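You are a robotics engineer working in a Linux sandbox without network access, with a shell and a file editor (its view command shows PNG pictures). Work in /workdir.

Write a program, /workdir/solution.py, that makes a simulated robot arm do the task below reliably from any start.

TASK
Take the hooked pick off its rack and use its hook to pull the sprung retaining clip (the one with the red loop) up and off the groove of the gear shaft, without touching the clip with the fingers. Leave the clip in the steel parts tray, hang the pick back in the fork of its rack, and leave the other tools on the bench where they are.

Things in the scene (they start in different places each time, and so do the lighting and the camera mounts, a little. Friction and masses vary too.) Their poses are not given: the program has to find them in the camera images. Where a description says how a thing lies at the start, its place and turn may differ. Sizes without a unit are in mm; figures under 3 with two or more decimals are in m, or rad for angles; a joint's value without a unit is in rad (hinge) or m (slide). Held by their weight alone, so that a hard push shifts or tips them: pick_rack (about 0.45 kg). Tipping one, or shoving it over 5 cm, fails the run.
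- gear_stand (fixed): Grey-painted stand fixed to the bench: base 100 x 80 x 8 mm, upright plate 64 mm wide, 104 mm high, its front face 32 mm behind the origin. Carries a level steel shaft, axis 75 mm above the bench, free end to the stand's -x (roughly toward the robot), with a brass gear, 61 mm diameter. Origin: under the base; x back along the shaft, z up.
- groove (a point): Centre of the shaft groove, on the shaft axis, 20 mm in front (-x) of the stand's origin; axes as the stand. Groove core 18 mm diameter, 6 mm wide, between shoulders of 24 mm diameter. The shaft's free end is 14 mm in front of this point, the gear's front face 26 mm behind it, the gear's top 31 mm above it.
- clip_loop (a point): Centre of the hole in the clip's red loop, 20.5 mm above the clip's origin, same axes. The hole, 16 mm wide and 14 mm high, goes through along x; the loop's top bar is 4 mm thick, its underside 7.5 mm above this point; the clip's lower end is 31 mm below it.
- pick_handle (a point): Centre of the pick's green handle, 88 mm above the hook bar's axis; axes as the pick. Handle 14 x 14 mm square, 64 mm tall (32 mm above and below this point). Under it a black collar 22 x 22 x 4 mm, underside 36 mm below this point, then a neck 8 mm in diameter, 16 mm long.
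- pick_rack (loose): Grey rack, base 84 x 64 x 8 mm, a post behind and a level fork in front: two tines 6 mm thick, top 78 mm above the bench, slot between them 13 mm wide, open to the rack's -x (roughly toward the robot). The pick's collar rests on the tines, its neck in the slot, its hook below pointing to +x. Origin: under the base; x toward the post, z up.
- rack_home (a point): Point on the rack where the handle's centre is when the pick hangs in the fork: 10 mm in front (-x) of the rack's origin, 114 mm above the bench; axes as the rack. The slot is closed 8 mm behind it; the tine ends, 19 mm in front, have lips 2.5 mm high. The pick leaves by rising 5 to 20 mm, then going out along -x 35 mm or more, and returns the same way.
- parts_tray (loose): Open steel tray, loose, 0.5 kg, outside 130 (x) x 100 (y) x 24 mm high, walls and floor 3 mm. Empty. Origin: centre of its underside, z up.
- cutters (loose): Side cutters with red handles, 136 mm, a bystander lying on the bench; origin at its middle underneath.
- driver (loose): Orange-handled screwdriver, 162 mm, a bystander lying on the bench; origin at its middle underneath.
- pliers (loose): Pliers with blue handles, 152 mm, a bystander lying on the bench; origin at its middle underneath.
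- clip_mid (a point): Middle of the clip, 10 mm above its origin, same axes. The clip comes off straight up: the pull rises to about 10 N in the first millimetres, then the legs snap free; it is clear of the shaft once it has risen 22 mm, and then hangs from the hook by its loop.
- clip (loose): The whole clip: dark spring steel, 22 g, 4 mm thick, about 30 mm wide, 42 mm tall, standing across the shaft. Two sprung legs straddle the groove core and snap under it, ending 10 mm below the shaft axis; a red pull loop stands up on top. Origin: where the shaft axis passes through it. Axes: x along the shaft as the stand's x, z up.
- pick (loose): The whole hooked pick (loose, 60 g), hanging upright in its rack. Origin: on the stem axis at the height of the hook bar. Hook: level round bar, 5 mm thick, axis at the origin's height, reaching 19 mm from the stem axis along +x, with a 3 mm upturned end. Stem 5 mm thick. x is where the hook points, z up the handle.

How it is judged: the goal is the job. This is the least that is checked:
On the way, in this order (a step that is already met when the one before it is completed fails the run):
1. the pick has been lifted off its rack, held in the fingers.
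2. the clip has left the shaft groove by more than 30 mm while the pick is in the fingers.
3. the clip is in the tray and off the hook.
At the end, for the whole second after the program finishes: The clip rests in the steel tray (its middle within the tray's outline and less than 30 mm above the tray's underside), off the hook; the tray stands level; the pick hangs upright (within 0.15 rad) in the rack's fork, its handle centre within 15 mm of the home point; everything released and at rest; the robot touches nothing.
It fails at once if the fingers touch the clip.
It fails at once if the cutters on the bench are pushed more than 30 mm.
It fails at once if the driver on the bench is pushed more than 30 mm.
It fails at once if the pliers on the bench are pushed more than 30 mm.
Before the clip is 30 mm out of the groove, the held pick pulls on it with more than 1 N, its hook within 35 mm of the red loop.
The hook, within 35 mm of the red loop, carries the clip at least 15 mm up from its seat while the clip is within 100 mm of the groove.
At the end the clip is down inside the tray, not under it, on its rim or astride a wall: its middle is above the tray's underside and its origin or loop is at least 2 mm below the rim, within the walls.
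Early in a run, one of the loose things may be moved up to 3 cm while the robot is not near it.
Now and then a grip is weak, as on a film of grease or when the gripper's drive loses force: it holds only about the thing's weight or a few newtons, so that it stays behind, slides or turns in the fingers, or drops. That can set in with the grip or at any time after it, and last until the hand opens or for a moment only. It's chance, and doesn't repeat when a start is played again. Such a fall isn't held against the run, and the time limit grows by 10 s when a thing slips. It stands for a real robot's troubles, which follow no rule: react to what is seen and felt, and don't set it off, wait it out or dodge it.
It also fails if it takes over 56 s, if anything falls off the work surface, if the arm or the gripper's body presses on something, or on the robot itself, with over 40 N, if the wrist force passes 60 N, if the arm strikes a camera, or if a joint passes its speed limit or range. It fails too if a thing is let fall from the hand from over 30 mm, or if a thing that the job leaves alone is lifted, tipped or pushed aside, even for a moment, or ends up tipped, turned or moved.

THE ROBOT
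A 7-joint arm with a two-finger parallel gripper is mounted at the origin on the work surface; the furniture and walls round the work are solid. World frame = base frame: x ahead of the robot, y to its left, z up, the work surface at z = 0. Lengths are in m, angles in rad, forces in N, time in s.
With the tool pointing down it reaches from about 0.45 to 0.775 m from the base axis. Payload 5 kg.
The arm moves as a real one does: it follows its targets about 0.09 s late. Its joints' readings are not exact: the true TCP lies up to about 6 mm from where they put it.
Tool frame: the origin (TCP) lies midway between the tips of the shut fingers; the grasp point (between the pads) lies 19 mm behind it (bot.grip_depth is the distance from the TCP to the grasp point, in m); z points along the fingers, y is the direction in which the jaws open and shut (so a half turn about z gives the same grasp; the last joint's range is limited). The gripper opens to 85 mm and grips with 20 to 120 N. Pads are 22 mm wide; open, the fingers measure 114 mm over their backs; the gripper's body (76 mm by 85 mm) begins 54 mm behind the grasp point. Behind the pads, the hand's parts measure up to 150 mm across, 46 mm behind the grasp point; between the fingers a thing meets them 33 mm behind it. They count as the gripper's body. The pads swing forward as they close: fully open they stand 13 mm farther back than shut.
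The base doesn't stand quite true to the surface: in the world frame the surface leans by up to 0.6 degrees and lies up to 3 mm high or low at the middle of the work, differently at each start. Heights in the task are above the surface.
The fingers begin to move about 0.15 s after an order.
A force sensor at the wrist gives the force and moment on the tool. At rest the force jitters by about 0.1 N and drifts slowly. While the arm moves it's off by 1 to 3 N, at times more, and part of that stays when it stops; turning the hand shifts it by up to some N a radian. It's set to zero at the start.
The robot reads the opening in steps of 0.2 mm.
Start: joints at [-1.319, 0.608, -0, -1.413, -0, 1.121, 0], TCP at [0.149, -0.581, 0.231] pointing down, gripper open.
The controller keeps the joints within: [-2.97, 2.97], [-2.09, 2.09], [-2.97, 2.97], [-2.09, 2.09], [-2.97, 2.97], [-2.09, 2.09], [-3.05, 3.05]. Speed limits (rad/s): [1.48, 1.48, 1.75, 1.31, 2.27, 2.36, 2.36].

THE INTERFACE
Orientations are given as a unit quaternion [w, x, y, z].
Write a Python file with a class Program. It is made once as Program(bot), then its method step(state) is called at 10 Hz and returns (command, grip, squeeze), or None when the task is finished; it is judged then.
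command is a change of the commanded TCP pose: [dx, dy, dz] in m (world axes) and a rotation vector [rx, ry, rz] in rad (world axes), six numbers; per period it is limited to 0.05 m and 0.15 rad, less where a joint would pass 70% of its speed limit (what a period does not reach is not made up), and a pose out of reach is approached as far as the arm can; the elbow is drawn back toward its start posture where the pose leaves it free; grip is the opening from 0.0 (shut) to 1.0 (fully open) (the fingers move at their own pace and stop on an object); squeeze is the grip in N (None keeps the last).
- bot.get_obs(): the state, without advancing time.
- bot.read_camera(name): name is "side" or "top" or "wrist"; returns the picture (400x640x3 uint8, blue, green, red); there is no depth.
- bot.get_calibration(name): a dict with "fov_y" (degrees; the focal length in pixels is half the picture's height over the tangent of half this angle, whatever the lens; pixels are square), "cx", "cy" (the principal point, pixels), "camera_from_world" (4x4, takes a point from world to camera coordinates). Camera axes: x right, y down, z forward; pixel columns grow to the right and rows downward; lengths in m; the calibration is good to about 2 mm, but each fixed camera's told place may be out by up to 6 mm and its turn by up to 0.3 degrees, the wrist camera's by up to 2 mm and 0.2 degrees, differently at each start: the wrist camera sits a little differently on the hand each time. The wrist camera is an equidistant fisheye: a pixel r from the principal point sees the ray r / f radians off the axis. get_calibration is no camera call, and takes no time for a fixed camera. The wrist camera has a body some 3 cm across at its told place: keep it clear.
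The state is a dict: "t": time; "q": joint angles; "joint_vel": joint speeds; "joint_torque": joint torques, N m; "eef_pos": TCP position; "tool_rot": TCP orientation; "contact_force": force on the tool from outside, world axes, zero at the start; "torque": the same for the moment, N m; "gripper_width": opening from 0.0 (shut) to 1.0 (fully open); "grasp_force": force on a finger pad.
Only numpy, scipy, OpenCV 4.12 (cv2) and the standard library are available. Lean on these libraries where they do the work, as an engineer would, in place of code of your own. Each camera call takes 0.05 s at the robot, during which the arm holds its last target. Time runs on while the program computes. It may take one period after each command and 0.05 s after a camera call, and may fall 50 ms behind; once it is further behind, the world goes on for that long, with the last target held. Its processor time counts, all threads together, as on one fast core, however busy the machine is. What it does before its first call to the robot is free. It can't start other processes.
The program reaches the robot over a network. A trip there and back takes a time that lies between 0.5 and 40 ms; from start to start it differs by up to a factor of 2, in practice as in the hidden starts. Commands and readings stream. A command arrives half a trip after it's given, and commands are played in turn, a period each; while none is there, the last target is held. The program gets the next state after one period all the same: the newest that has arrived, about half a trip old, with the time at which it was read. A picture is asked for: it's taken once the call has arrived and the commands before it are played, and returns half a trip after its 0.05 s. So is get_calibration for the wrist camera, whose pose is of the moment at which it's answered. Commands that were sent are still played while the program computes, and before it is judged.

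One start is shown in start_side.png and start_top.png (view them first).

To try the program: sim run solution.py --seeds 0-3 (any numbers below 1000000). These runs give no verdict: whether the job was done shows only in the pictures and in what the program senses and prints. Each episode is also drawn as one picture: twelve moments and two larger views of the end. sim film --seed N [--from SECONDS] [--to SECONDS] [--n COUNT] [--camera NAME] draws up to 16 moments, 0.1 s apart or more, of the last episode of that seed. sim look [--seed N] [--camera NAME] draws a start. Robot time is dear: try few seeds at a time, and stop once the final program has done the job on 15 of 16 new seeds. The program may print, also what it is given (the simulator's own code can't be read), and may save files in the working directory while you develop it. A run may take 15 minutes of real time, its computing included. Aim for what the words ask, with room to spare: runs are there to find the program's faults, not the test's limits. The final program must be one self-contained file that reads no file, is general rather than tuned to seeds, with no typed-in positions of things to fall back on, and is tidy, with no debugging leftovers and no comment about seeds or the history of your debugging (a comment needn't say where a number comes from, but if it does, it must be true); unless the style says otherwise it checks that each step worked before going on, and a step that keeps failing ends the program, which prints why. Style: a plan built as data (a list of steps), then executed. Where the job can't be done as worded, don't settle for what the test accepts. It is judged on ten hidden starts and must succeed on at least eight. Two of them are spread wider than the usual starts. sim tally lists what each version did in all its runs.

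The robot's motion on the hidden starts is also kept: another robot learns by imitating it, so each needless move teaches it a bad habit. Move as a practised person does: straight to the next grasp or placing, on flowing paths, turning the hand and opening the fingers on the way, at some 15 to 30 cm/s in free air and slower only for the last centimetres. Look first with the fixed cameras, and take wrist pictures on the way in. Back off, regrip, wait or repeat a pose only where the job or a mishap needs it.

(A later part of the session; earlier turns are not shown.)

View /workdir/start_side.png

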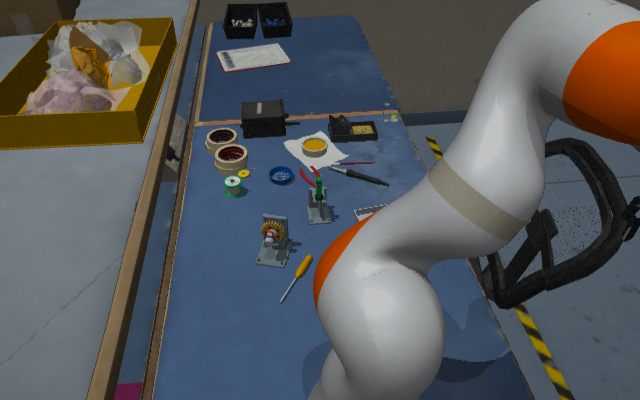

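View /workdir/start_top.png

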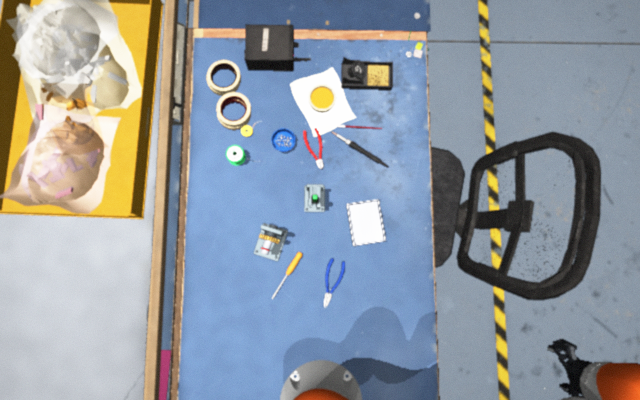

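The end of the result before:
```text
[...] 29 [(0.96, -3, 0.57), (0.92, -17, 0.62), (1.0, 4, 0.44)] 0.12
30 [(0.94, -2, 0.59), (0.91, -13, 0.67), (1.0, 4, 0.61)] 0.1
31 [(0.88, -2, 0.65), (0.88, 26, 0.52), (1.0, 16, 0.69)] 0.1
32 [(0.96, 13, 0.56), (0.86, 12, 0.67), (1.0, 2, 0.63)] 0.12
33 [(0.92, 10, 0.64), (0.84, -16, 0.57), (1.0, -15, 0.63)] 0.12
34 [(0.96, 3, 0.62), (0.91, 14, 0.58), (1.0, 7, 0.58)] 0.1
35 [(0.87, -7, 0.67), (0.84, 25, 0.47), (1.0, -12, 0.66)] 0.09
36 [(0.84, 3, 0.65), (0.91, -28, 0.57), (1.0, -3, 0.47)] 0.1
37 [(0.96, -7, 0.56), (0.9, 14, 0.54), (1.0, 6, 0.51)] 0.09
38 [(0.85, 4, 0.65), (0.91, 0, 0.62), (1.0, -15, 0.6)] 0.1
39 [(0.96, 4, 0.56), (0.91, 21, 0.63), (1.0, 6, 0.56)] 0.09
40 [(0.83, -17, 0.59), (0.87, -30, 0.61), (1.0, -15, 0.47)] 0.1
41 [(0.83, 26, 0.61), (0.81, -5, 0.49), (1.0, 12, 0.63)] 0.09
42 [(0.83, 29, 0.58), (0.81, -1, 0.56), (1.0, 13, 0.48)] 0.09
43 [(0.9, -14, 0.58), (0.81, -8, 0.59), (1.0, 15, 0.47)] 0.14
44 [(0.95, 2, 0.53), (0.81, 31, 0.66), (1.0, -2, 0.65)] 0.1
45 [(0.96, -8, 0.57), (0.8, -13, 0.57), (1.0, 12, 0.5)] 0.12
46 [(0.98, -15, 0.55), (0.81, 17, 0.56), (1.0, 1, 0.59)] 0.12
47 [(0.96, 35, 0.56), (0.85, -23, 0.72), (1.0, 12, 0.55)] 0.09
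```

```bash
cd /workdir; cat > dev/mot.py <<'E'


def find_near(model, guess, view):
    """Finds a thing that may have been moved some centimetres from the guess."""
    found = fit(model, guess, [view], UPRIGHT, (9, 4, 2))
    shape = np.uint8(draw(model, guess, view) > 0)
    x, y, w, h = cv2.boundingRect(cv2.dilate(shape, np.ones((17, 17))))
    if found[1] > 0.75 or w == 0:
        return found
    margin = 60
    seen = np.pad(np.float32(np.where(view.light > FINGER_LIGHT, view.mask[GREY], 0.5)), margin, constant_values=0.5)
    unlike = cv2.matchTemplate(seen[y:y + h + 2 * margin, x:x + w + 2 * margin],
                               np.float32(shape[y:y + h, x:x + w]), cv2.TM_SQDIFF)
    middle = apply(guess, np.mean([part.corners.mean(0) for part in model[:2]], axis=0))
    moved = view.point(view.pixel(middle) + cv2.minMaxLoc(unlike)[2] - margin, middle[2]) - middle
    guesses = [pose(moved) @ guess @ pose(rotvec=(0, 0, turn)) for turn in (0, -0.25, 0.25)]
    return max(found, best_fit(model, guesses, view, UPRIGHT, (9, 4, 2)), key=lambda found: found[1])


# ---------------------------------------------------------------- motion

PERIOD = 0.1
FAST, MEDIUM, SLOW = 0.30, 0.12, 0.04        # m/s
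ACCELERATION = 0.7                   # m/s^2
TURN_RATE = 0.9                      # rad/s
JOINT_RATE = 0.8                     # rad/s, under the rate at which the controller cuts a command
DOWN = pose(rotvec=(np.pi, 0, 0))

# A leg of a path. goal() gives the tool pose, so that it follows what is seen on the way.
# The next leg sets in blend mm before the end; looks are (mm before the end, what to do);
# a change of force by more than guard N stops the path.
Leg = namedtuple("Leg", "goal speed blend looks guard", defaults=(FAST, 0, (), 20))


class Setback(Exception):
    """A step did not work."""


def to_polar(T):
    """Radius, bearing, height, and the hand's turn from that bearing, pitch and roll."""
    bearing = np.arctan2(T[1, 3], T[0, 3])
    hand = Rotation.from_matrix((pose(rotvec=(0, 0, -bearing)) @ T @ DOWN)[:3, :3])
    return np.r_[norm(T[:2, 3]), bearing, T[2, 3], hand.as_euler("ZYX")]


def from_polar(c):
    hand = Rotation.from_euler("ZYX", c[3:]).as_rotvec()
    return pose(rotvec=(0, 0, c[1])) @ pose((c[0], 0, c[2]), hand) @ DOWN


def main_joints(T):
    """Roughly the base, shoulder and elbow angles at a tool pose."""
    wrist = apply(T, (0, 0, -0.3)) - (0, 0, 0.36)
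    bend = np.arccos(min(norm(wrist) / 0.82, 1))
    return np.array([np.arctan2(wrist[1], wrist[0]), np.arcsin(unit(wrist)[2]) + bend, 2 * bend])


class Stroke:
    """The timing of one leg: a steady speed between two smooth ramps."""

    def __init__(self, start, end, speed):
        change = end - start
        self.length = norm(change[:3] * (1, (start[0] + end[0]) / 2, 1))
        joints = abs(main_joints(from_polar(end)) - main_joints(from_polar(start))).max()
        steady = max(self.length / speed, norm(change[3:]) / TURN_RATE, joints / JOINT_RATE,
                     np.sqrt(self.length / ACCELERATION), PERIOD)
        self.steady, self.ramp = steady, min(steady, max(0.2, self.length / steady / ACCELERATION))
        self.time = 0.0

    @property
    def progress(self):
        def ramped(t):
            u = np.clip(t / self.ramp, 0, 1)
            return self.ramp * (u ** 3 - u ** 4 / 2) + max(t - self.ramp, 0)
        return (ramped(self.time) - ramped(self.time - self.steady)) / self.steady

    def within(self, millimetres):
        return (1 - self.progress) * max(self.length, MM) <= millimetres * MM + 1e-9


class Arm:
    """Motions are generators that yield one command per period."""

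    def __init__(self, bot):
        self.bot = bot
        self.state = bot.get_obs()
        self.target = self.tool
        self.grip = 1.0
        self.lens = bot.get_calibration("wrist")
        self.camera_from_tool = self.lens["camera_from_world"] @ self.tool

    @staticmethod
    def pose_in(state):
        return pose(state["eef_pos"], Rotation.from_quat(state["tool_rot"], scalar_first=True).as_rotvec())

    @property
    def tool(self):
        return self.pose_in(self.state)

    @property
    def force(self):
        return np.array(self.state["contact_force"])

    @property
    def opening(self):
        """In mm."""
        return 85 * self.state["gripper_width"]

    def look(self):
        """A wrist picture and the tool's pose at the moment it was taken."""
        before = self.bot.get_obs()
        image = self.bot.read_camera("wrist")
        after = self.bot.get_obs()
        start, end = self.pose_in(before), self.pose_in(after)
        part = np.clip(1 - 0.05 / max(after["t"] - before["t"], 0.05), 0, 1)
        change = inv(start) @ end
        tool = start @ pose(part * change[:3, 3], part * rotvec_of(change))
        return View(image, self.lens, self.camera_from_tool @ inv(tool), fisheye=True), tool

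    def command(self, T):
        change = np.r_[T[:3, 3] - self.target[:3, 3], rotvec_of(T @ inv(self.target))]
        self.target = T
        return change

    def settle(self):
        """Lets the arm catch up, and adopts its pose if the controller has cut a command short."""
        for _ in range(3):
            if norm(self.tool[:3, 3] - self.target[:3, 3]) < 0.5 * MM:
                return
            yield np.zeros(6)
        self.target = self.tool

    def follow(self, *legs):
        """Moves through the legs, overlapping each with the next."""
        def corners():
            return np.array([start] + [to_polar(leg.goal()) for leg in legs])

        def position():
            return start + [stroke.progress for stroke in strokes] @ np.diff(corners(), axis=0)[:len(strokes)]

        start, strokes, looks = to_polar(self.target), [], []
        lag = np.zeros(6)            # what is left of the jump that a new sighting gave the path
        while True:
            for stroke, look in [item for item in looks if item[0].within(item[1][0])][:1]:
                looks.remove((stroke, look))
                old = position()
                look[1]()
                lag += old - position()
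            if len(strokes) < len(legs) and (not strokes or strokes[-1].within(leg.blend)):
                leg, usual_force = legs[len(strokes)], self.force
                strokes.append(Stroke(*corners()[len(strokes):][:2], leg.speed))
                looks += [(strokes[-1], look) for look in leg.looks]
            elif all(stroke.within(0) for stroke in strokes) and not looks and not lag.any():
                return
            if norm(self.force - usual_force) > leg.guard:
                yield self.command(self.tool)
                raise Setback("the way was blocked")
            for stroke in strokes:
                stroke.time += PERIOD
            size = norm(lag * (1, 0.6, 1, 0.1, 0.1, 0.1))
            lag *= max(0, 1 - np.clip(size / 2, 1.5 * MM, 8 * MM) / (size + 1e-12))
            yield self.command(from_polar(position() + lag))

    def set_opening(self, millimetres):
        self.grip = millimetres / 85

    def await_fingers(self, done):
        for _ in range(15):
            yield np.zeros(6)
            if done():
                return True
        return False
E
cat > dev/job.py <<'E'


# ---------------------------------------------------------------- the job

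SQUEEZE = 100
GRASP = shift(0, 0, 76) @ DOWN       # the tool in the pick's frame
TRAVEL_HEIGHT = 0.128


class Program:
    def __init__(self, bot):
        self.bot, self.arm = bot, Arm(bot)
        self.commands = self.run()

    def step(self, state):
        self.arm.state = state
        command = next(self.commands, None)
        return None if command is None else (command, self.arm.grip, SQUEEZE)

    def run(self):
        try:
            for f in (self.survey, self.take, self.thread, self.pull, self.lay, self.hang):
                print(f.__name__, round(self.arm.state['t'], 2))
                yield from f()
        except Setback as e:
            print(e)

    def survey(self):
        calibration = self.bot.get_calibration("top")
        view = View(self.bot.read_camera("top"), calibration, calibration["camera_from_world"], False)
        self.rack, self.stand, self.tray = [T for T, _ in survey(view)]
        yield from ()

    def see(self, name, model):
        def look():
            view, tool = self.arm.look()
            T, share = find_near(model, getattr(self, name), view)
            print(name, np.round(apply(T, (-.015, 0, .1)) * 1e3, 1), np.round(np.degrees(rotvec_of(T)), 1), round(share, 2))
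            if share > 0.4:
                setattr(self, name, T)
        return look

    def at(self, name, offset):
        return lambda: getattr(self, name) @ offset @ inv(self.held)

    def take(self):
        arm = self.arm
        self.held = inv(GRASP)
        arm.set_opening(45)
        see = self.see("rack", FULL_RACK)
        yield from arm.follow(Leg(self.at("rack", HOME @ shift(z=75)), blend=15, looks=[(130, see), (10, see)]),
                              Leg(self.at("rack", HOME), 0.15))
        arm.set_opening(0)
        yield from arm.settle()
        see()
        yield from arm.await_fingers(lambda: arm.state["grasp_force"] > 10)
        self.held = inv(arm.tool) @ self.rack @ HOME
        print(np.round(self.held[:3, 3] * 1e3, 1))

    def thread(self):
        arm = self.arm
        see = self.see("stand", STAND + LOOP)
        yield from arm.follow(Leg(self.at("rack", HOME @ shift(z=11)), MEDIUM, 3),
                              Leg(self.at("rack", HOME @ shift(-48, 0, 13)), MEDIUM, 10, looks=[(45, arm.look)]),
                              Leg(self.at("rack", HOME @ shift(-50, 0, 102)), FAST, 25, looks=[(90, arm.look)]),
                              Leg(self.at("stand", HOLE @ shift(-36, 0, 32)), FAST, 20, looks=[(25, see)]),
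                              Leg(self.at("stand", HOLE @ shift(-34, 0, -1)), MEDIUM, 0, looks=[(0, see)]))
        yield from arm.settle()
        see()
        yield from arm.follow(Leg(self.at("stand", HOLE @ shift(-9, 0, -1)), SLOW, guard=5, looks=[(0, see)]))

    def pull(self):
        arm = self.arm
        yield from arm.follow(Leg(self.at("stand", HOLE @ shift(-9, 0, 18)), 0.025, 2, looks=[(2, arm.look)]),
                              Leg(self.at("stand", HOLE @ shift(-9, 0, 68)), MEDIUM, looks=[(0, arm.look)]))

    def lay(self):
        arm = self.arm
        see = self.see("tray", TRAY)
        yield from arm.follow(Leg(self.at("tray", shift(-32, 0, 163)), FAST, 30, looks=[(30, see)]),
                              Leg(self.at("tray", shift(-32, 0, 47)), 0.2, 3, looks=[(3, see)]),
                              Leg(self.at("tray", shift(-16, 0, 20)), SLOW, looks=[(20, arm.look), (10, arm.look), (0, arm.look)], guard=6))
        yield from arm.settle()
        arm.look()

    def hang(self):
        arm = self.arm
        see = self.see("rack", RACK)
        yield from arm.follow(Leg(self.at("tray", shift(-26, 0, 128)), FAST, 30, looks=[(60, arm.look)]),
                              Leg(self.at("rack", HOME @ shift(-50, 0, 102)), FAST, 20),
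                              Leg(self.at("rack", HOME @ shift(-48, 0, 11)), FAST, 8, looks=[(3, see)]),
                              Leg(self.at("rack", HOME @ shift(0, 0, 9)), 0.08, 3, guard=5),
                              Leg(self.at("rack", HOME @ shift(0, 0, 0.5)), SLOW))
        arm.set_opening(45)
        yield from arm.await_fingers(lambda: arm.opening > 25)
        yield from arm.follow(Leg(self.at("rack", HOME @ shift(z=70)), 0.2))
        yield from arm.settle()
        self.see("rack", FULL_RACK)()
E
cat > dev/hook.py <<'E'

import pickle as _pk, time as _tm
_P=Program
class _Bot:
    def __init__(s,b): s.b=b; s.pics=[]; s.cal={}; s.grip_depth=b.grip_depth
    def get_obs(s): return s.b.get_obs()
    def get_calibration(s,n):
        c=s.b.get_calibration(n); s.cal.setdefault(n,c); return c
    def read_camera(s,n):
        a=s.b.get_obs(); im=s.b.read_camera(n); s.pics.append((n,im,a,s.b.get_obs())); return im
class Program:
    def __init__(s,bot): s.b=_Bot(bot); s.p=_P(s.b); s.L=[]
    def step(s,st):
        try: r=s.p.step(st)
        except Exception:
            import traceback; print(traceback.format_exc()); r=None
        s.L.append((st,s.p.arm.target.copy(),s.p.arm.grip,{k:v for k,v in vars(s.p).items() if isinstance(v,np.ndarray)}))
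        if st['t']>54 and len(s.L)%30==0 or r is None:
            name='dev/log/%d.pkl'%(s.b.cal['top']['cx']*1e6%1e6)
            _pk.dump(dict(L=s.L,pics=s.b.pics,cal=s.b.cal,mount=s.p.arm.camera_from_tool),open(name,'wb')); print('LOG',name)
        return r
E
cat > dev/go.sh <<'E'
cd /workdir; mkdir -p dev/log
cat dev/vis.py dev/mot.py dev/job.py > solution.py
cat solution.py $2 dev/hook.py > dev/run.py
sim run dev/run.py --seeds $1 | tee dev/out.txt | grep -v -e LOG 
cat dev/out.txt >> dev/all.txt
awk '/^seed [0-9]+:/{s=$2; sub(":","",s)} /LOG/{print $2, "dev/log/s" s ".pkl"}' dev/out.txt | uniq | while read a b; do mv $a $b; done
E
cat > dev/show.py <<'E'
import sys,pickle,cv2,numpy as np
d=pickle.load(open(f'dev/log/s{sys.argv[1]}.pkl','rb')); a,b=(float(x) for x in (sys.argv[2:4] or (0,99)))
I=[]
for n,im,o,o2 in d['pics']:
    if n=='wrist' and a<=o['t']<=b:
        im=cv2.resize(im[100:360,240:440],None,fx=2,fy=2,interpolation=cv2.INTER_CUBIC); cv2.putText(im,'%.2f'%o['t'],(5,20),0,.7,(0,255,255),2); I.append(im)
I=I[:20]; I+=[I[0]*0]*(-len(I)%5)
cv2.imwrite('dev/m.png',np.vstack([np.hstack(I[i:i+5]) for i in range(0,len(I),5)]))
E
cat > dev/tr.py <<'E'
import sys,pickle,numpy as np
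np.set_printoptions(precision=1,suppress=True,linewidth=200)
d=pickle.load(open(f'dev/log/s{sys.argv[1]}.pkl','rb')); a,b=(float(x) for x in (sys.argv[2:4] or (0,99)))
for st,T,g,_ in d['L']:
    if a<=st['t']<=b: print('%.2f'%st['t'],st['eef_pos']*1e3,(T[:3,3]-st['eef_pos'])*1e3,'F',st['contact_force'],'M',st['torque']*100,'%.1f %.0f'%(st['gripper_width']*85,st['grasp_force']))
E
time bash dev/go.sh 0; python3 dev/show.py 0; python3 dev/tr.py 0 3 99
```

View /workdir/dev/m.png

```text
seed 0: ran (14.0 s, 0.22 s of it while the program computed)
  peaks (forces smoothed over 0.04 s; joint_speed as a share of its limit): {'wrist_N': 19.62, 'joint_speed': 0.37}
  printed:
    survey 0.01
    take 0.01
    rack [ 525.5 -114.5  105.7] [ 0.2  0.9 10.1] 0.83
    rack [ 525.3 -115.8  105.8] [0.3 0.9 9.8] 0.88
    rack [ 525.3 -116.   105.8] [0.4 0.7 9.9] 0.86
    [ 0.2  0.2 76.1]
    thread 4.0
    stand [549.1  17.5 106.8] [  0.5   0.8 -14.3] 0.99
    stand [549.1  16.4 107.5] [  0.6   0.8 -14.1] 0.94
    stand [549.   16.3 107.1] [  0.6   0.9 -14.2] 0.94
    stand [549.1  16.5 106.9] [  0.7   0.9 -14.1] 0.96
    pull 8.17
    lay 9.73
    tray [516.5 204.3 108.8] [  0.1   0.1 -17.4] 0.9
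    tray [516.3 204.2 108. ] [  0.2   0.1 -17.5] 0.94
    the way was blocked
seed 0 drawn, picture: /workdir/pics/film_3_0.png
1 run
3.04 [ 531.4 -115.3  166.2] [ -0.6   0.2 -27.3] F [-1.1 -0.2  1.2] M [1.2 1.3 2.2] 45.1 0
3.14 [ 531.1 -115.2  151.6] [ -0.6   0.1 -27.8] F [-1.2 -0.8  0.2] M [-3.1  2.3  2.8] 45.1 0
3.24 [ 530.8 -115.1  136.6] [ -0.5   0.1 -25.3] F [-0.9 -0.7  0.2] M [-2.2 -0.7 -0.7] 45.1 0
3.34 [ 530.5 -115.   122.2] [ -0.3   0.  -14.5] F [-1.1 -1.1 -0.7] M [-1.2  2.6  1.2] 45.1 0
3.44 [ 530.2 -114.9  111.8] [ 0.1 -0.  -4. ] F [-1.5 -0.5 -1.3] M [-1.8  5.   1.1] 45.1 0
3.54 [ 530.1 -114.9  108.1] [ 0.1 -0.  -0.4] F [-1.2 -0.4 -1. ] M [-0.2  3.2 -0.6] 45.1 0
3.70 [ 530.3 -115.   107.8] [ 0. -0.  0.] F [-1.3 -0.3 -0.3] M [-3.4  3.1  0.7] 45.1 0
3.80 [ 530.3 -115.   107.8] [0. 0. 0.] F [-1.3 -0.4 -0.4] M [-4.1  1.4  1.4] 40.4 0
3.90 [ 530.3 -115.   107.8] [ 0. -0.  0.] F [-1.2 -0.7 -0.5] M [-4.8  0.8  2.6] 25.5 0
4.00 [ 530.3 -115.   107.8] [ 0.  -0.   3.3] F [-2.4 -0.5  8. ] M [-5.6 27.6  0.3] 12.7 97
4.10 [ 530.2 -115.   108.6] [ 0.2 -0.1  9.6] F [-1.3 -0.6 -1.4] M [-1.4  3.8  1.7] 12.7 97
4.20 [ 530.2 -115.   112.5] [-2.  -0.5  6.4] F [-1.  -0.7 -1. ] M [-3.4  3.9  1.3] 12.7 97
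4.30 [ 530.  -115.2  117.7] [-11.3  -2.3   1.8] F [-0.4 -0.5  0.1] M [-2.2 -2.5  1.5] 12.7 97
4.40 [ 526.1 -116.   119. ] [-19.2  -3.6   1.1] F [-0.4  0.  -0.6] M [-1.2 -3.9  0.9] 12.7 97
4.56 [ 515.8 -117.9  119.6] [-20.8  -3.6   1.1] F [ 1.   0.6 -1.2] M [ 1.3 -7.7  1. ] 12.7 97
4.66 [ 505.  -119.9  120.2] [-19.6  -3.1   1.1] F [-0.7 -0.9 -0.8] M [-1.5  1.7  1.4] 12.7 97
4.76 [ 493.8 -121.7  120.8] [-10.7  -1.6   2.3] F [-1.4 -1.1 -0.9] M [-2.6  2.2 -1.3] 12.7 97
4.86 [ 485.8 -123.   121.6] [-2.8 -0.5 11. ] F [-2.2 -1.1 -1.2] M [-3.   8.7 -0.3] 12.7 97
5.03 [ 483.  -123.3  125.5] [-0.1 -0.3 26.6] F [-1.3 -0.5 -2.4] M [-3.5  4.9  0.9] 12.7 97
5.12 [ 482.8 -123.4  136.6] [-0.2 -0.4 40. ] F [-2.4 -0.7 -3.2] M [-2.6  3.6  0.8] 12.7 97
5.22 [ 482.8 -123.7  156.2] [-0.4 -0.4 40.8] F [-0.1 -1.2 -1.8] M [-3.2  2.5 -0.2] 12.7 97
5.33 [ 482.8 -124.   179.1] [ 0.3  1.7 28.8] F [-1.4 -0.5 -1.2] M [-3.5  3.5  1.6] 12.7 97
5.42 [ 482.9 -123.7  197.6] [ 3.8 11.2 12.2] F [-1.4 -1.   0.5] M [-5.5  0.5  1.5] 12.7 97
5.53 [ 484.2 -120.2  207.2] [ 8.5 25.1  1.8] F [-1.6 -2.5  1.4] M [-12.    3.8   3.4] 12.7 97
5.62 [ 488.  -109.2  209.4] [10.3 33.2 -1.2] F [-1.8 -1.6 -0.3] M [-11.1   3.2   1.9] 12.7 97
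5.72 [493.6 -92.1 208.9] [ 9.6 35.3 -1.6] F [-0.3 -1.7  0.4] M [-4.7  0.9  0.2] 12.7 97
5.83 [499.1 -73.3 208. ] [ 8.3 36.  -1.6] F [-0.6 -1.4 -0.5] M [-3.2  1.2  1.8] 12.7 97
5.92 [503.9 -54.  207.1] [ 6.9 36.4 -1.6] F [-0.2 -0.4  0.4] M [-3.6  2.2  0.6] 12.7 97
6.03 [508.  -34.4 206.3] [ 5.5 36.8 -1.6] F [-0.9 -0.   0.1] M [-1.5  2.4 -0.5] 12.7 97
6.12 [511.3 -14.6 205.4] [ 3.9 34.2 -1.4] F [-1.  -0.2 -0.5] M [-1.9  2.5 -0.9] 12.7 97
6.22 [513.7   4.7 204.6] [-0.6 22.   0.6] F [-1.7 -0.9 -0.6] M [0.9 5.2 1.7] 12.7 97
6.39 [514.5  21.3 204.3] [-2.1  5.7 -7. ] F [-0.8 -1.3 -1. ] M [-3.5  2.7  1.2] 12.7 97
6.49 [513.4  26.1 203.1] [ -1.1   0.6 -16.6] F [-1.4  0.7  0.4] M [4.  3.2 0.6] 12.7 97
6.59 [512.6  26.9 195.3] [ -0.4  -0.4 -16.3] F [-1.3 -0.2 -0.4] M [-1.6  1.   1.8] 12.7 97
6.69 [512.3  26.7 185.7] [-0.  -0.2 -7.8] F [ 0.  -0.1 -0.8] M [-2.8  1.9  2.8] 12.7 97
6.79 [512.1  26.5 179.5] [ 0.2 -1.1 -1. ] F [-1.3 -0.4 -1.8] M [-3.   3.8  1.9] 12.7 97
6.95 [512.2  26.2 178.1] [ 0.1 -1.1  0.6] F [-1.3  0.3 -0.5] M [0.8 3.2 2.3] 12.7 97
7.05 [512.2  25.4 178.4] [ 0.7 -0.5  0.2] F [-1.  -0.6 -0.5] M [-1.7  2.6  1.9] 12.7 97
7.21 [512.4  25.1 178.6] [ 3.7 -0.9 -0.1] F [-1.4  0.  -0.6] M [-1.3  1.   0.2] 12.7 97
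7.31 [513.7  24.8 178.6] [ 6.3 -1.5 -0.2] F [-1.1 -0.2 -0.9] M [-2.9  4.6  0.6] 12.7 97
7.41 [516.8  24.  178.5] [ 7.1 -1.7 -0.2] F [-1.4 -0.1 -0.5] M [-1.2  3.  -2. ] 12.7 97
7.51 [520.6  23.1 178.3] [ 7.2 -1.8 -0.2] F [-1.1  0.4 -0.8] M [-1.7  1.1 -0.6] 12.7 97
7.61 [524.5  22.1 178.2] [ 7.2 -1.8 -0.2] F [-1.  0. -1.] M [-1.9  3.   0.6] 12.7 97
7.71 [528.3  21.1 178.1] [ 6.9 -1.8 -0.2] F [-1.2  0.2 -0.8] M [-1.6  1.3 -0.5] 12.7 97
7.81 [532.1  20.2 178. ] [ 4.4 -1.1 -0.1] F [-0.7 -0.1 -1. ] M [-2.5  1.9 -0.8] 12.7 97
7.91 [535.1  19.4 177.9] [ 1.4 -0.4 -0. ] F [-0.6  0.1 -0.5] M [-3.3 -0.8  1.4] 12.7 97
8.01 [536.3  19.1 177.8] [ 0.3  0.1 -0.1] F [-0.9 -0.4 -0.5] M [-4.5 -1.  -0.3] 12.7 97
8.17 [536.5  19.1 177.8] [0.1 0.1 0.4] F [-1.1 -0.1 -0.5] M [-2.6  2.   1.6] 12.7 97
8.27 [536.5  19.1 177.9] [ 0.1 -0.   2.4] F [-1.1  0.1 -0.7] M [-0.9  2.1  0.4] 12.7 97
8.37 [536.5  19.1 178.7] [ 0.1 -0.1  4.1] F [-1.1 -0.6 -1. ] M [-4.   1.6  0.9] 12.7 97
8.47 [536.6  19.1 180.6] [ 0.1 -0.1  4.6] F [-1.2 -0.3 -0.7] M [-3.6  2.1  0.4] 12.7 97
8.57 [536.6  19.1 183.1] [ 0.1 -0.1  4.7] F [-0.5 -0.1 -3.1] M [-2.   0.4  1.5] 12.7 97
8.67 [536.3  19.  185.2] [ 0.4 -0.1  5. ] F [ -1.   -0.5 -14.5] M [-2.2  3.7 -1.2] 12.7 97
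8.77 [536.3  19.  187.6] [ 0.5 -0.1  5.1] F [ -0.3  -0.1 -14.5] M [-1.9  2.   1. ] 12.7 97
8.87 [536.4  19.  190.2] [ 0.4 -0.1  5. ] F [-1.1  0.3 -8.3] M [5.  2.9 1.5] 12.7 98
8.97 [536.7  18.9 193. ] [ 0.2 -0.1  5.9] F [-1.4 -0.8 -0.3] M [-2.1  1.7 -0.5] 12.7 98
9.13 [536.8  18.9 196.1] [ 0.2 -0.2 12.7] F [-1.1 -0.3 -1.2] M [-1.8  1.3  1.3] 12.7 98
9.23 [536.7  18.8 200.9] [ 0.4 -0.3 19.8] F [-1.3 -0.1 -2.3] M [-0.9  1.3 -0.2] 12.7 98
9.33 [536.9  18.7 210.7] [ 0.4 -0.3 22. ] F [-0.5 -0.1 -1.8] M [-0.7 -0.1  3. ] 12.7 98
9.43 [537.2  18.6 222.5] [ 0.3 -0.3 20.9] F [-1.   0.1 -0.5] M [-1.9  2.2  0.1] 12.7 98
9.53 [537.4  18.4 234.1] [ 0.1 -0.2 12.6] F [-0.5 -0.3 -1.1] M [-3.5  0.1 -0.4] 12.7 98
9.63 [537.6  18.3 243.1] [-0.1 -0.   3.7] F [-0.4 -0.3  0.3] M [-2.1  0.8  1.5] 12.7 98
9.73 [537.6  18.2 246.3] [-0.   1.4  0.3] F [-0.9 -0.3 -0.5] M [-3.9  1.9  1.6] 12.7 98
9.90 [537.5  18.6 246.7] [ 0.3  9.5 -0.3] F [-1.2 -0.5 -0.9] M [-4.7  1.6  0.7] 12.7 98
10.00 [537.6  21.6 246.6] [ 0.3 24.9 -0.9] F [-1.1 -1.3 -1.3] M [-13.1   2.7   0.8] 12.7 98
10.10 [537.9  31.7 246.2] [-0.9 41.6 -1.5] F [-0.3 -2.1 -0.5] M [-13.8  -0.2  -0.4] 12.7 98
10.20 [537.9  51.2 245.5] [-3.6 51.8 -1.8] F [-1.2 -1.3 -1.6] M [-11.7   0.8  -0.6] 12.7 98
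10.30 [536.6  77.9 244.6] [-6.6 54.7 -1.9] F [-0.4 -1.4 -0.2] M [-4.9 -1.2  0.5] 12.7 98
10.40 [533.8 107.4 243.5] [-9.7 54.8 -1.9] F [-1.   0.3 -0.4] M [ 0.8 -1.7  0.7] 12.7 98
10.50 [529.2 137.  242.5] [-12.5  53.5  -1.9] F [-0.4 -0.7  0.1] M [-1.4  1.3  0. ] 12.7 98
10.60 [523.1 166.2 241.4] [-13.2  46.4  -1.7] F [ 0.  -0.6 -0.6] M [-0.1  0.4  1.1] 12.7 98
10.70 [515.9 193.2 240.4] [-11.7  23.9   0.4] F [0.  0.3 0.3] M [ 6.1  3.4 -0.6] 12.7 98
10.92 [508.4 213.7 240. ] [-6.6  1.2 -7.3] F [ 0.5 -1.1 -1.4] M [-4.6 -3.5 -0.6] 12.7 99
11.02 [504.3 216.2 238.6] [ -3.1  -4.  -23.4] F [-1.   0.6  0.8] M [ 5.1  5.3 -0.5] 12.7 99
11.12 [502.2 214.5 229.1] [ -1.3  -3.7 -33.2] F [-1.8 -0.7  0.5] M [-1.1  4.7  0.7] 12.7 99
11.22 [501.4 212.2 212.1] [ -0.8  -2.6 -35.6] F [-1.9  0.3 -1.7] M [-1.3  3.1  2.3] 12.7 99
11.32 [501.  210.7 193. ] [ -0.5  -1.2 -36.4] F [-1.4 -1.1 -0.8] M [-2.5  1.9 -0.9] 12.7 99
11.42 [500.8 209.8 173.4] [ -0.2  -0.3 -33.6] F [-1.  -1.6 -1.8] M [-2.9  2.7  1.8] 12.7 99
11.52 [500.6 209.5 154.4] [ -0.1   0.  -21.8] F [-1.  -0.5 -1.9] M [-0.3  4.1  1.1] 12.7 99
11.62 [500.4 209.5 139.8] [ 0.3 -0.2 -9.3] F [-1.5 -0.5 -2.3] M [ 1.   4.1 -0.4] 12.7 99
11.78 [500.5 209.4 132.1] [ 1.8 -0.6 -4.5] F [-0.6 -0.2 -0.6] M [-1.4  1.3  0.4] 12.7 99
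11.88 [501.  209.2 129.9] [ 3.2 -0.9 -5.7] F [-1.3 -0.5 -1. ] M [-0.6  2.9  0.8] 12.7 99
11.97 [502.6 208.7 127. ] [ 3.5 -1.1 -6.3] F [-0.8 -0.7 -1. ] M [1.3 3.6 0.9] 12.7 99
12.07 [504.5 208.1 123.7] [ 3.6 -1.1 -6.4] F [-0.8  0.2 -0.9] M [-0.9  2.6  0.6] 12.7 99
12.23 [506.6 207.5 119.9] [ 3.4 -1.1 -6.1] F [-1.2  0.2  0. ] M [2.  3.8 1. ] 12.7 99
12.33 [508.4 206.9 116.8] [ 3.6 -1.1 -6.4] F [-0.8  0.3 -0. ] M [-0.2  3.   2.2] 12.7 99
12.43 [510.3 206.3 113.3] [ 3.6 -1.1 -6.4] F [-1.1  0.2 -0.6] M [0.4 2.2 1.7] 12.7 99
12.59 [512.7 205.8 109.8] [0. 0. 0.] F [-0.5  0.  15.3] M [-13.2 -35.1   1.4] 12.7 101
12.69 [513.9 205.5 108.6] [-1.2  0.3  1.3] F [-1.2 -0.5 -2.1] M [-2.9  4.1  0.2] 12.7 99

real	0m36.035s
user	0m0.027s
sys	0m0.032s
```

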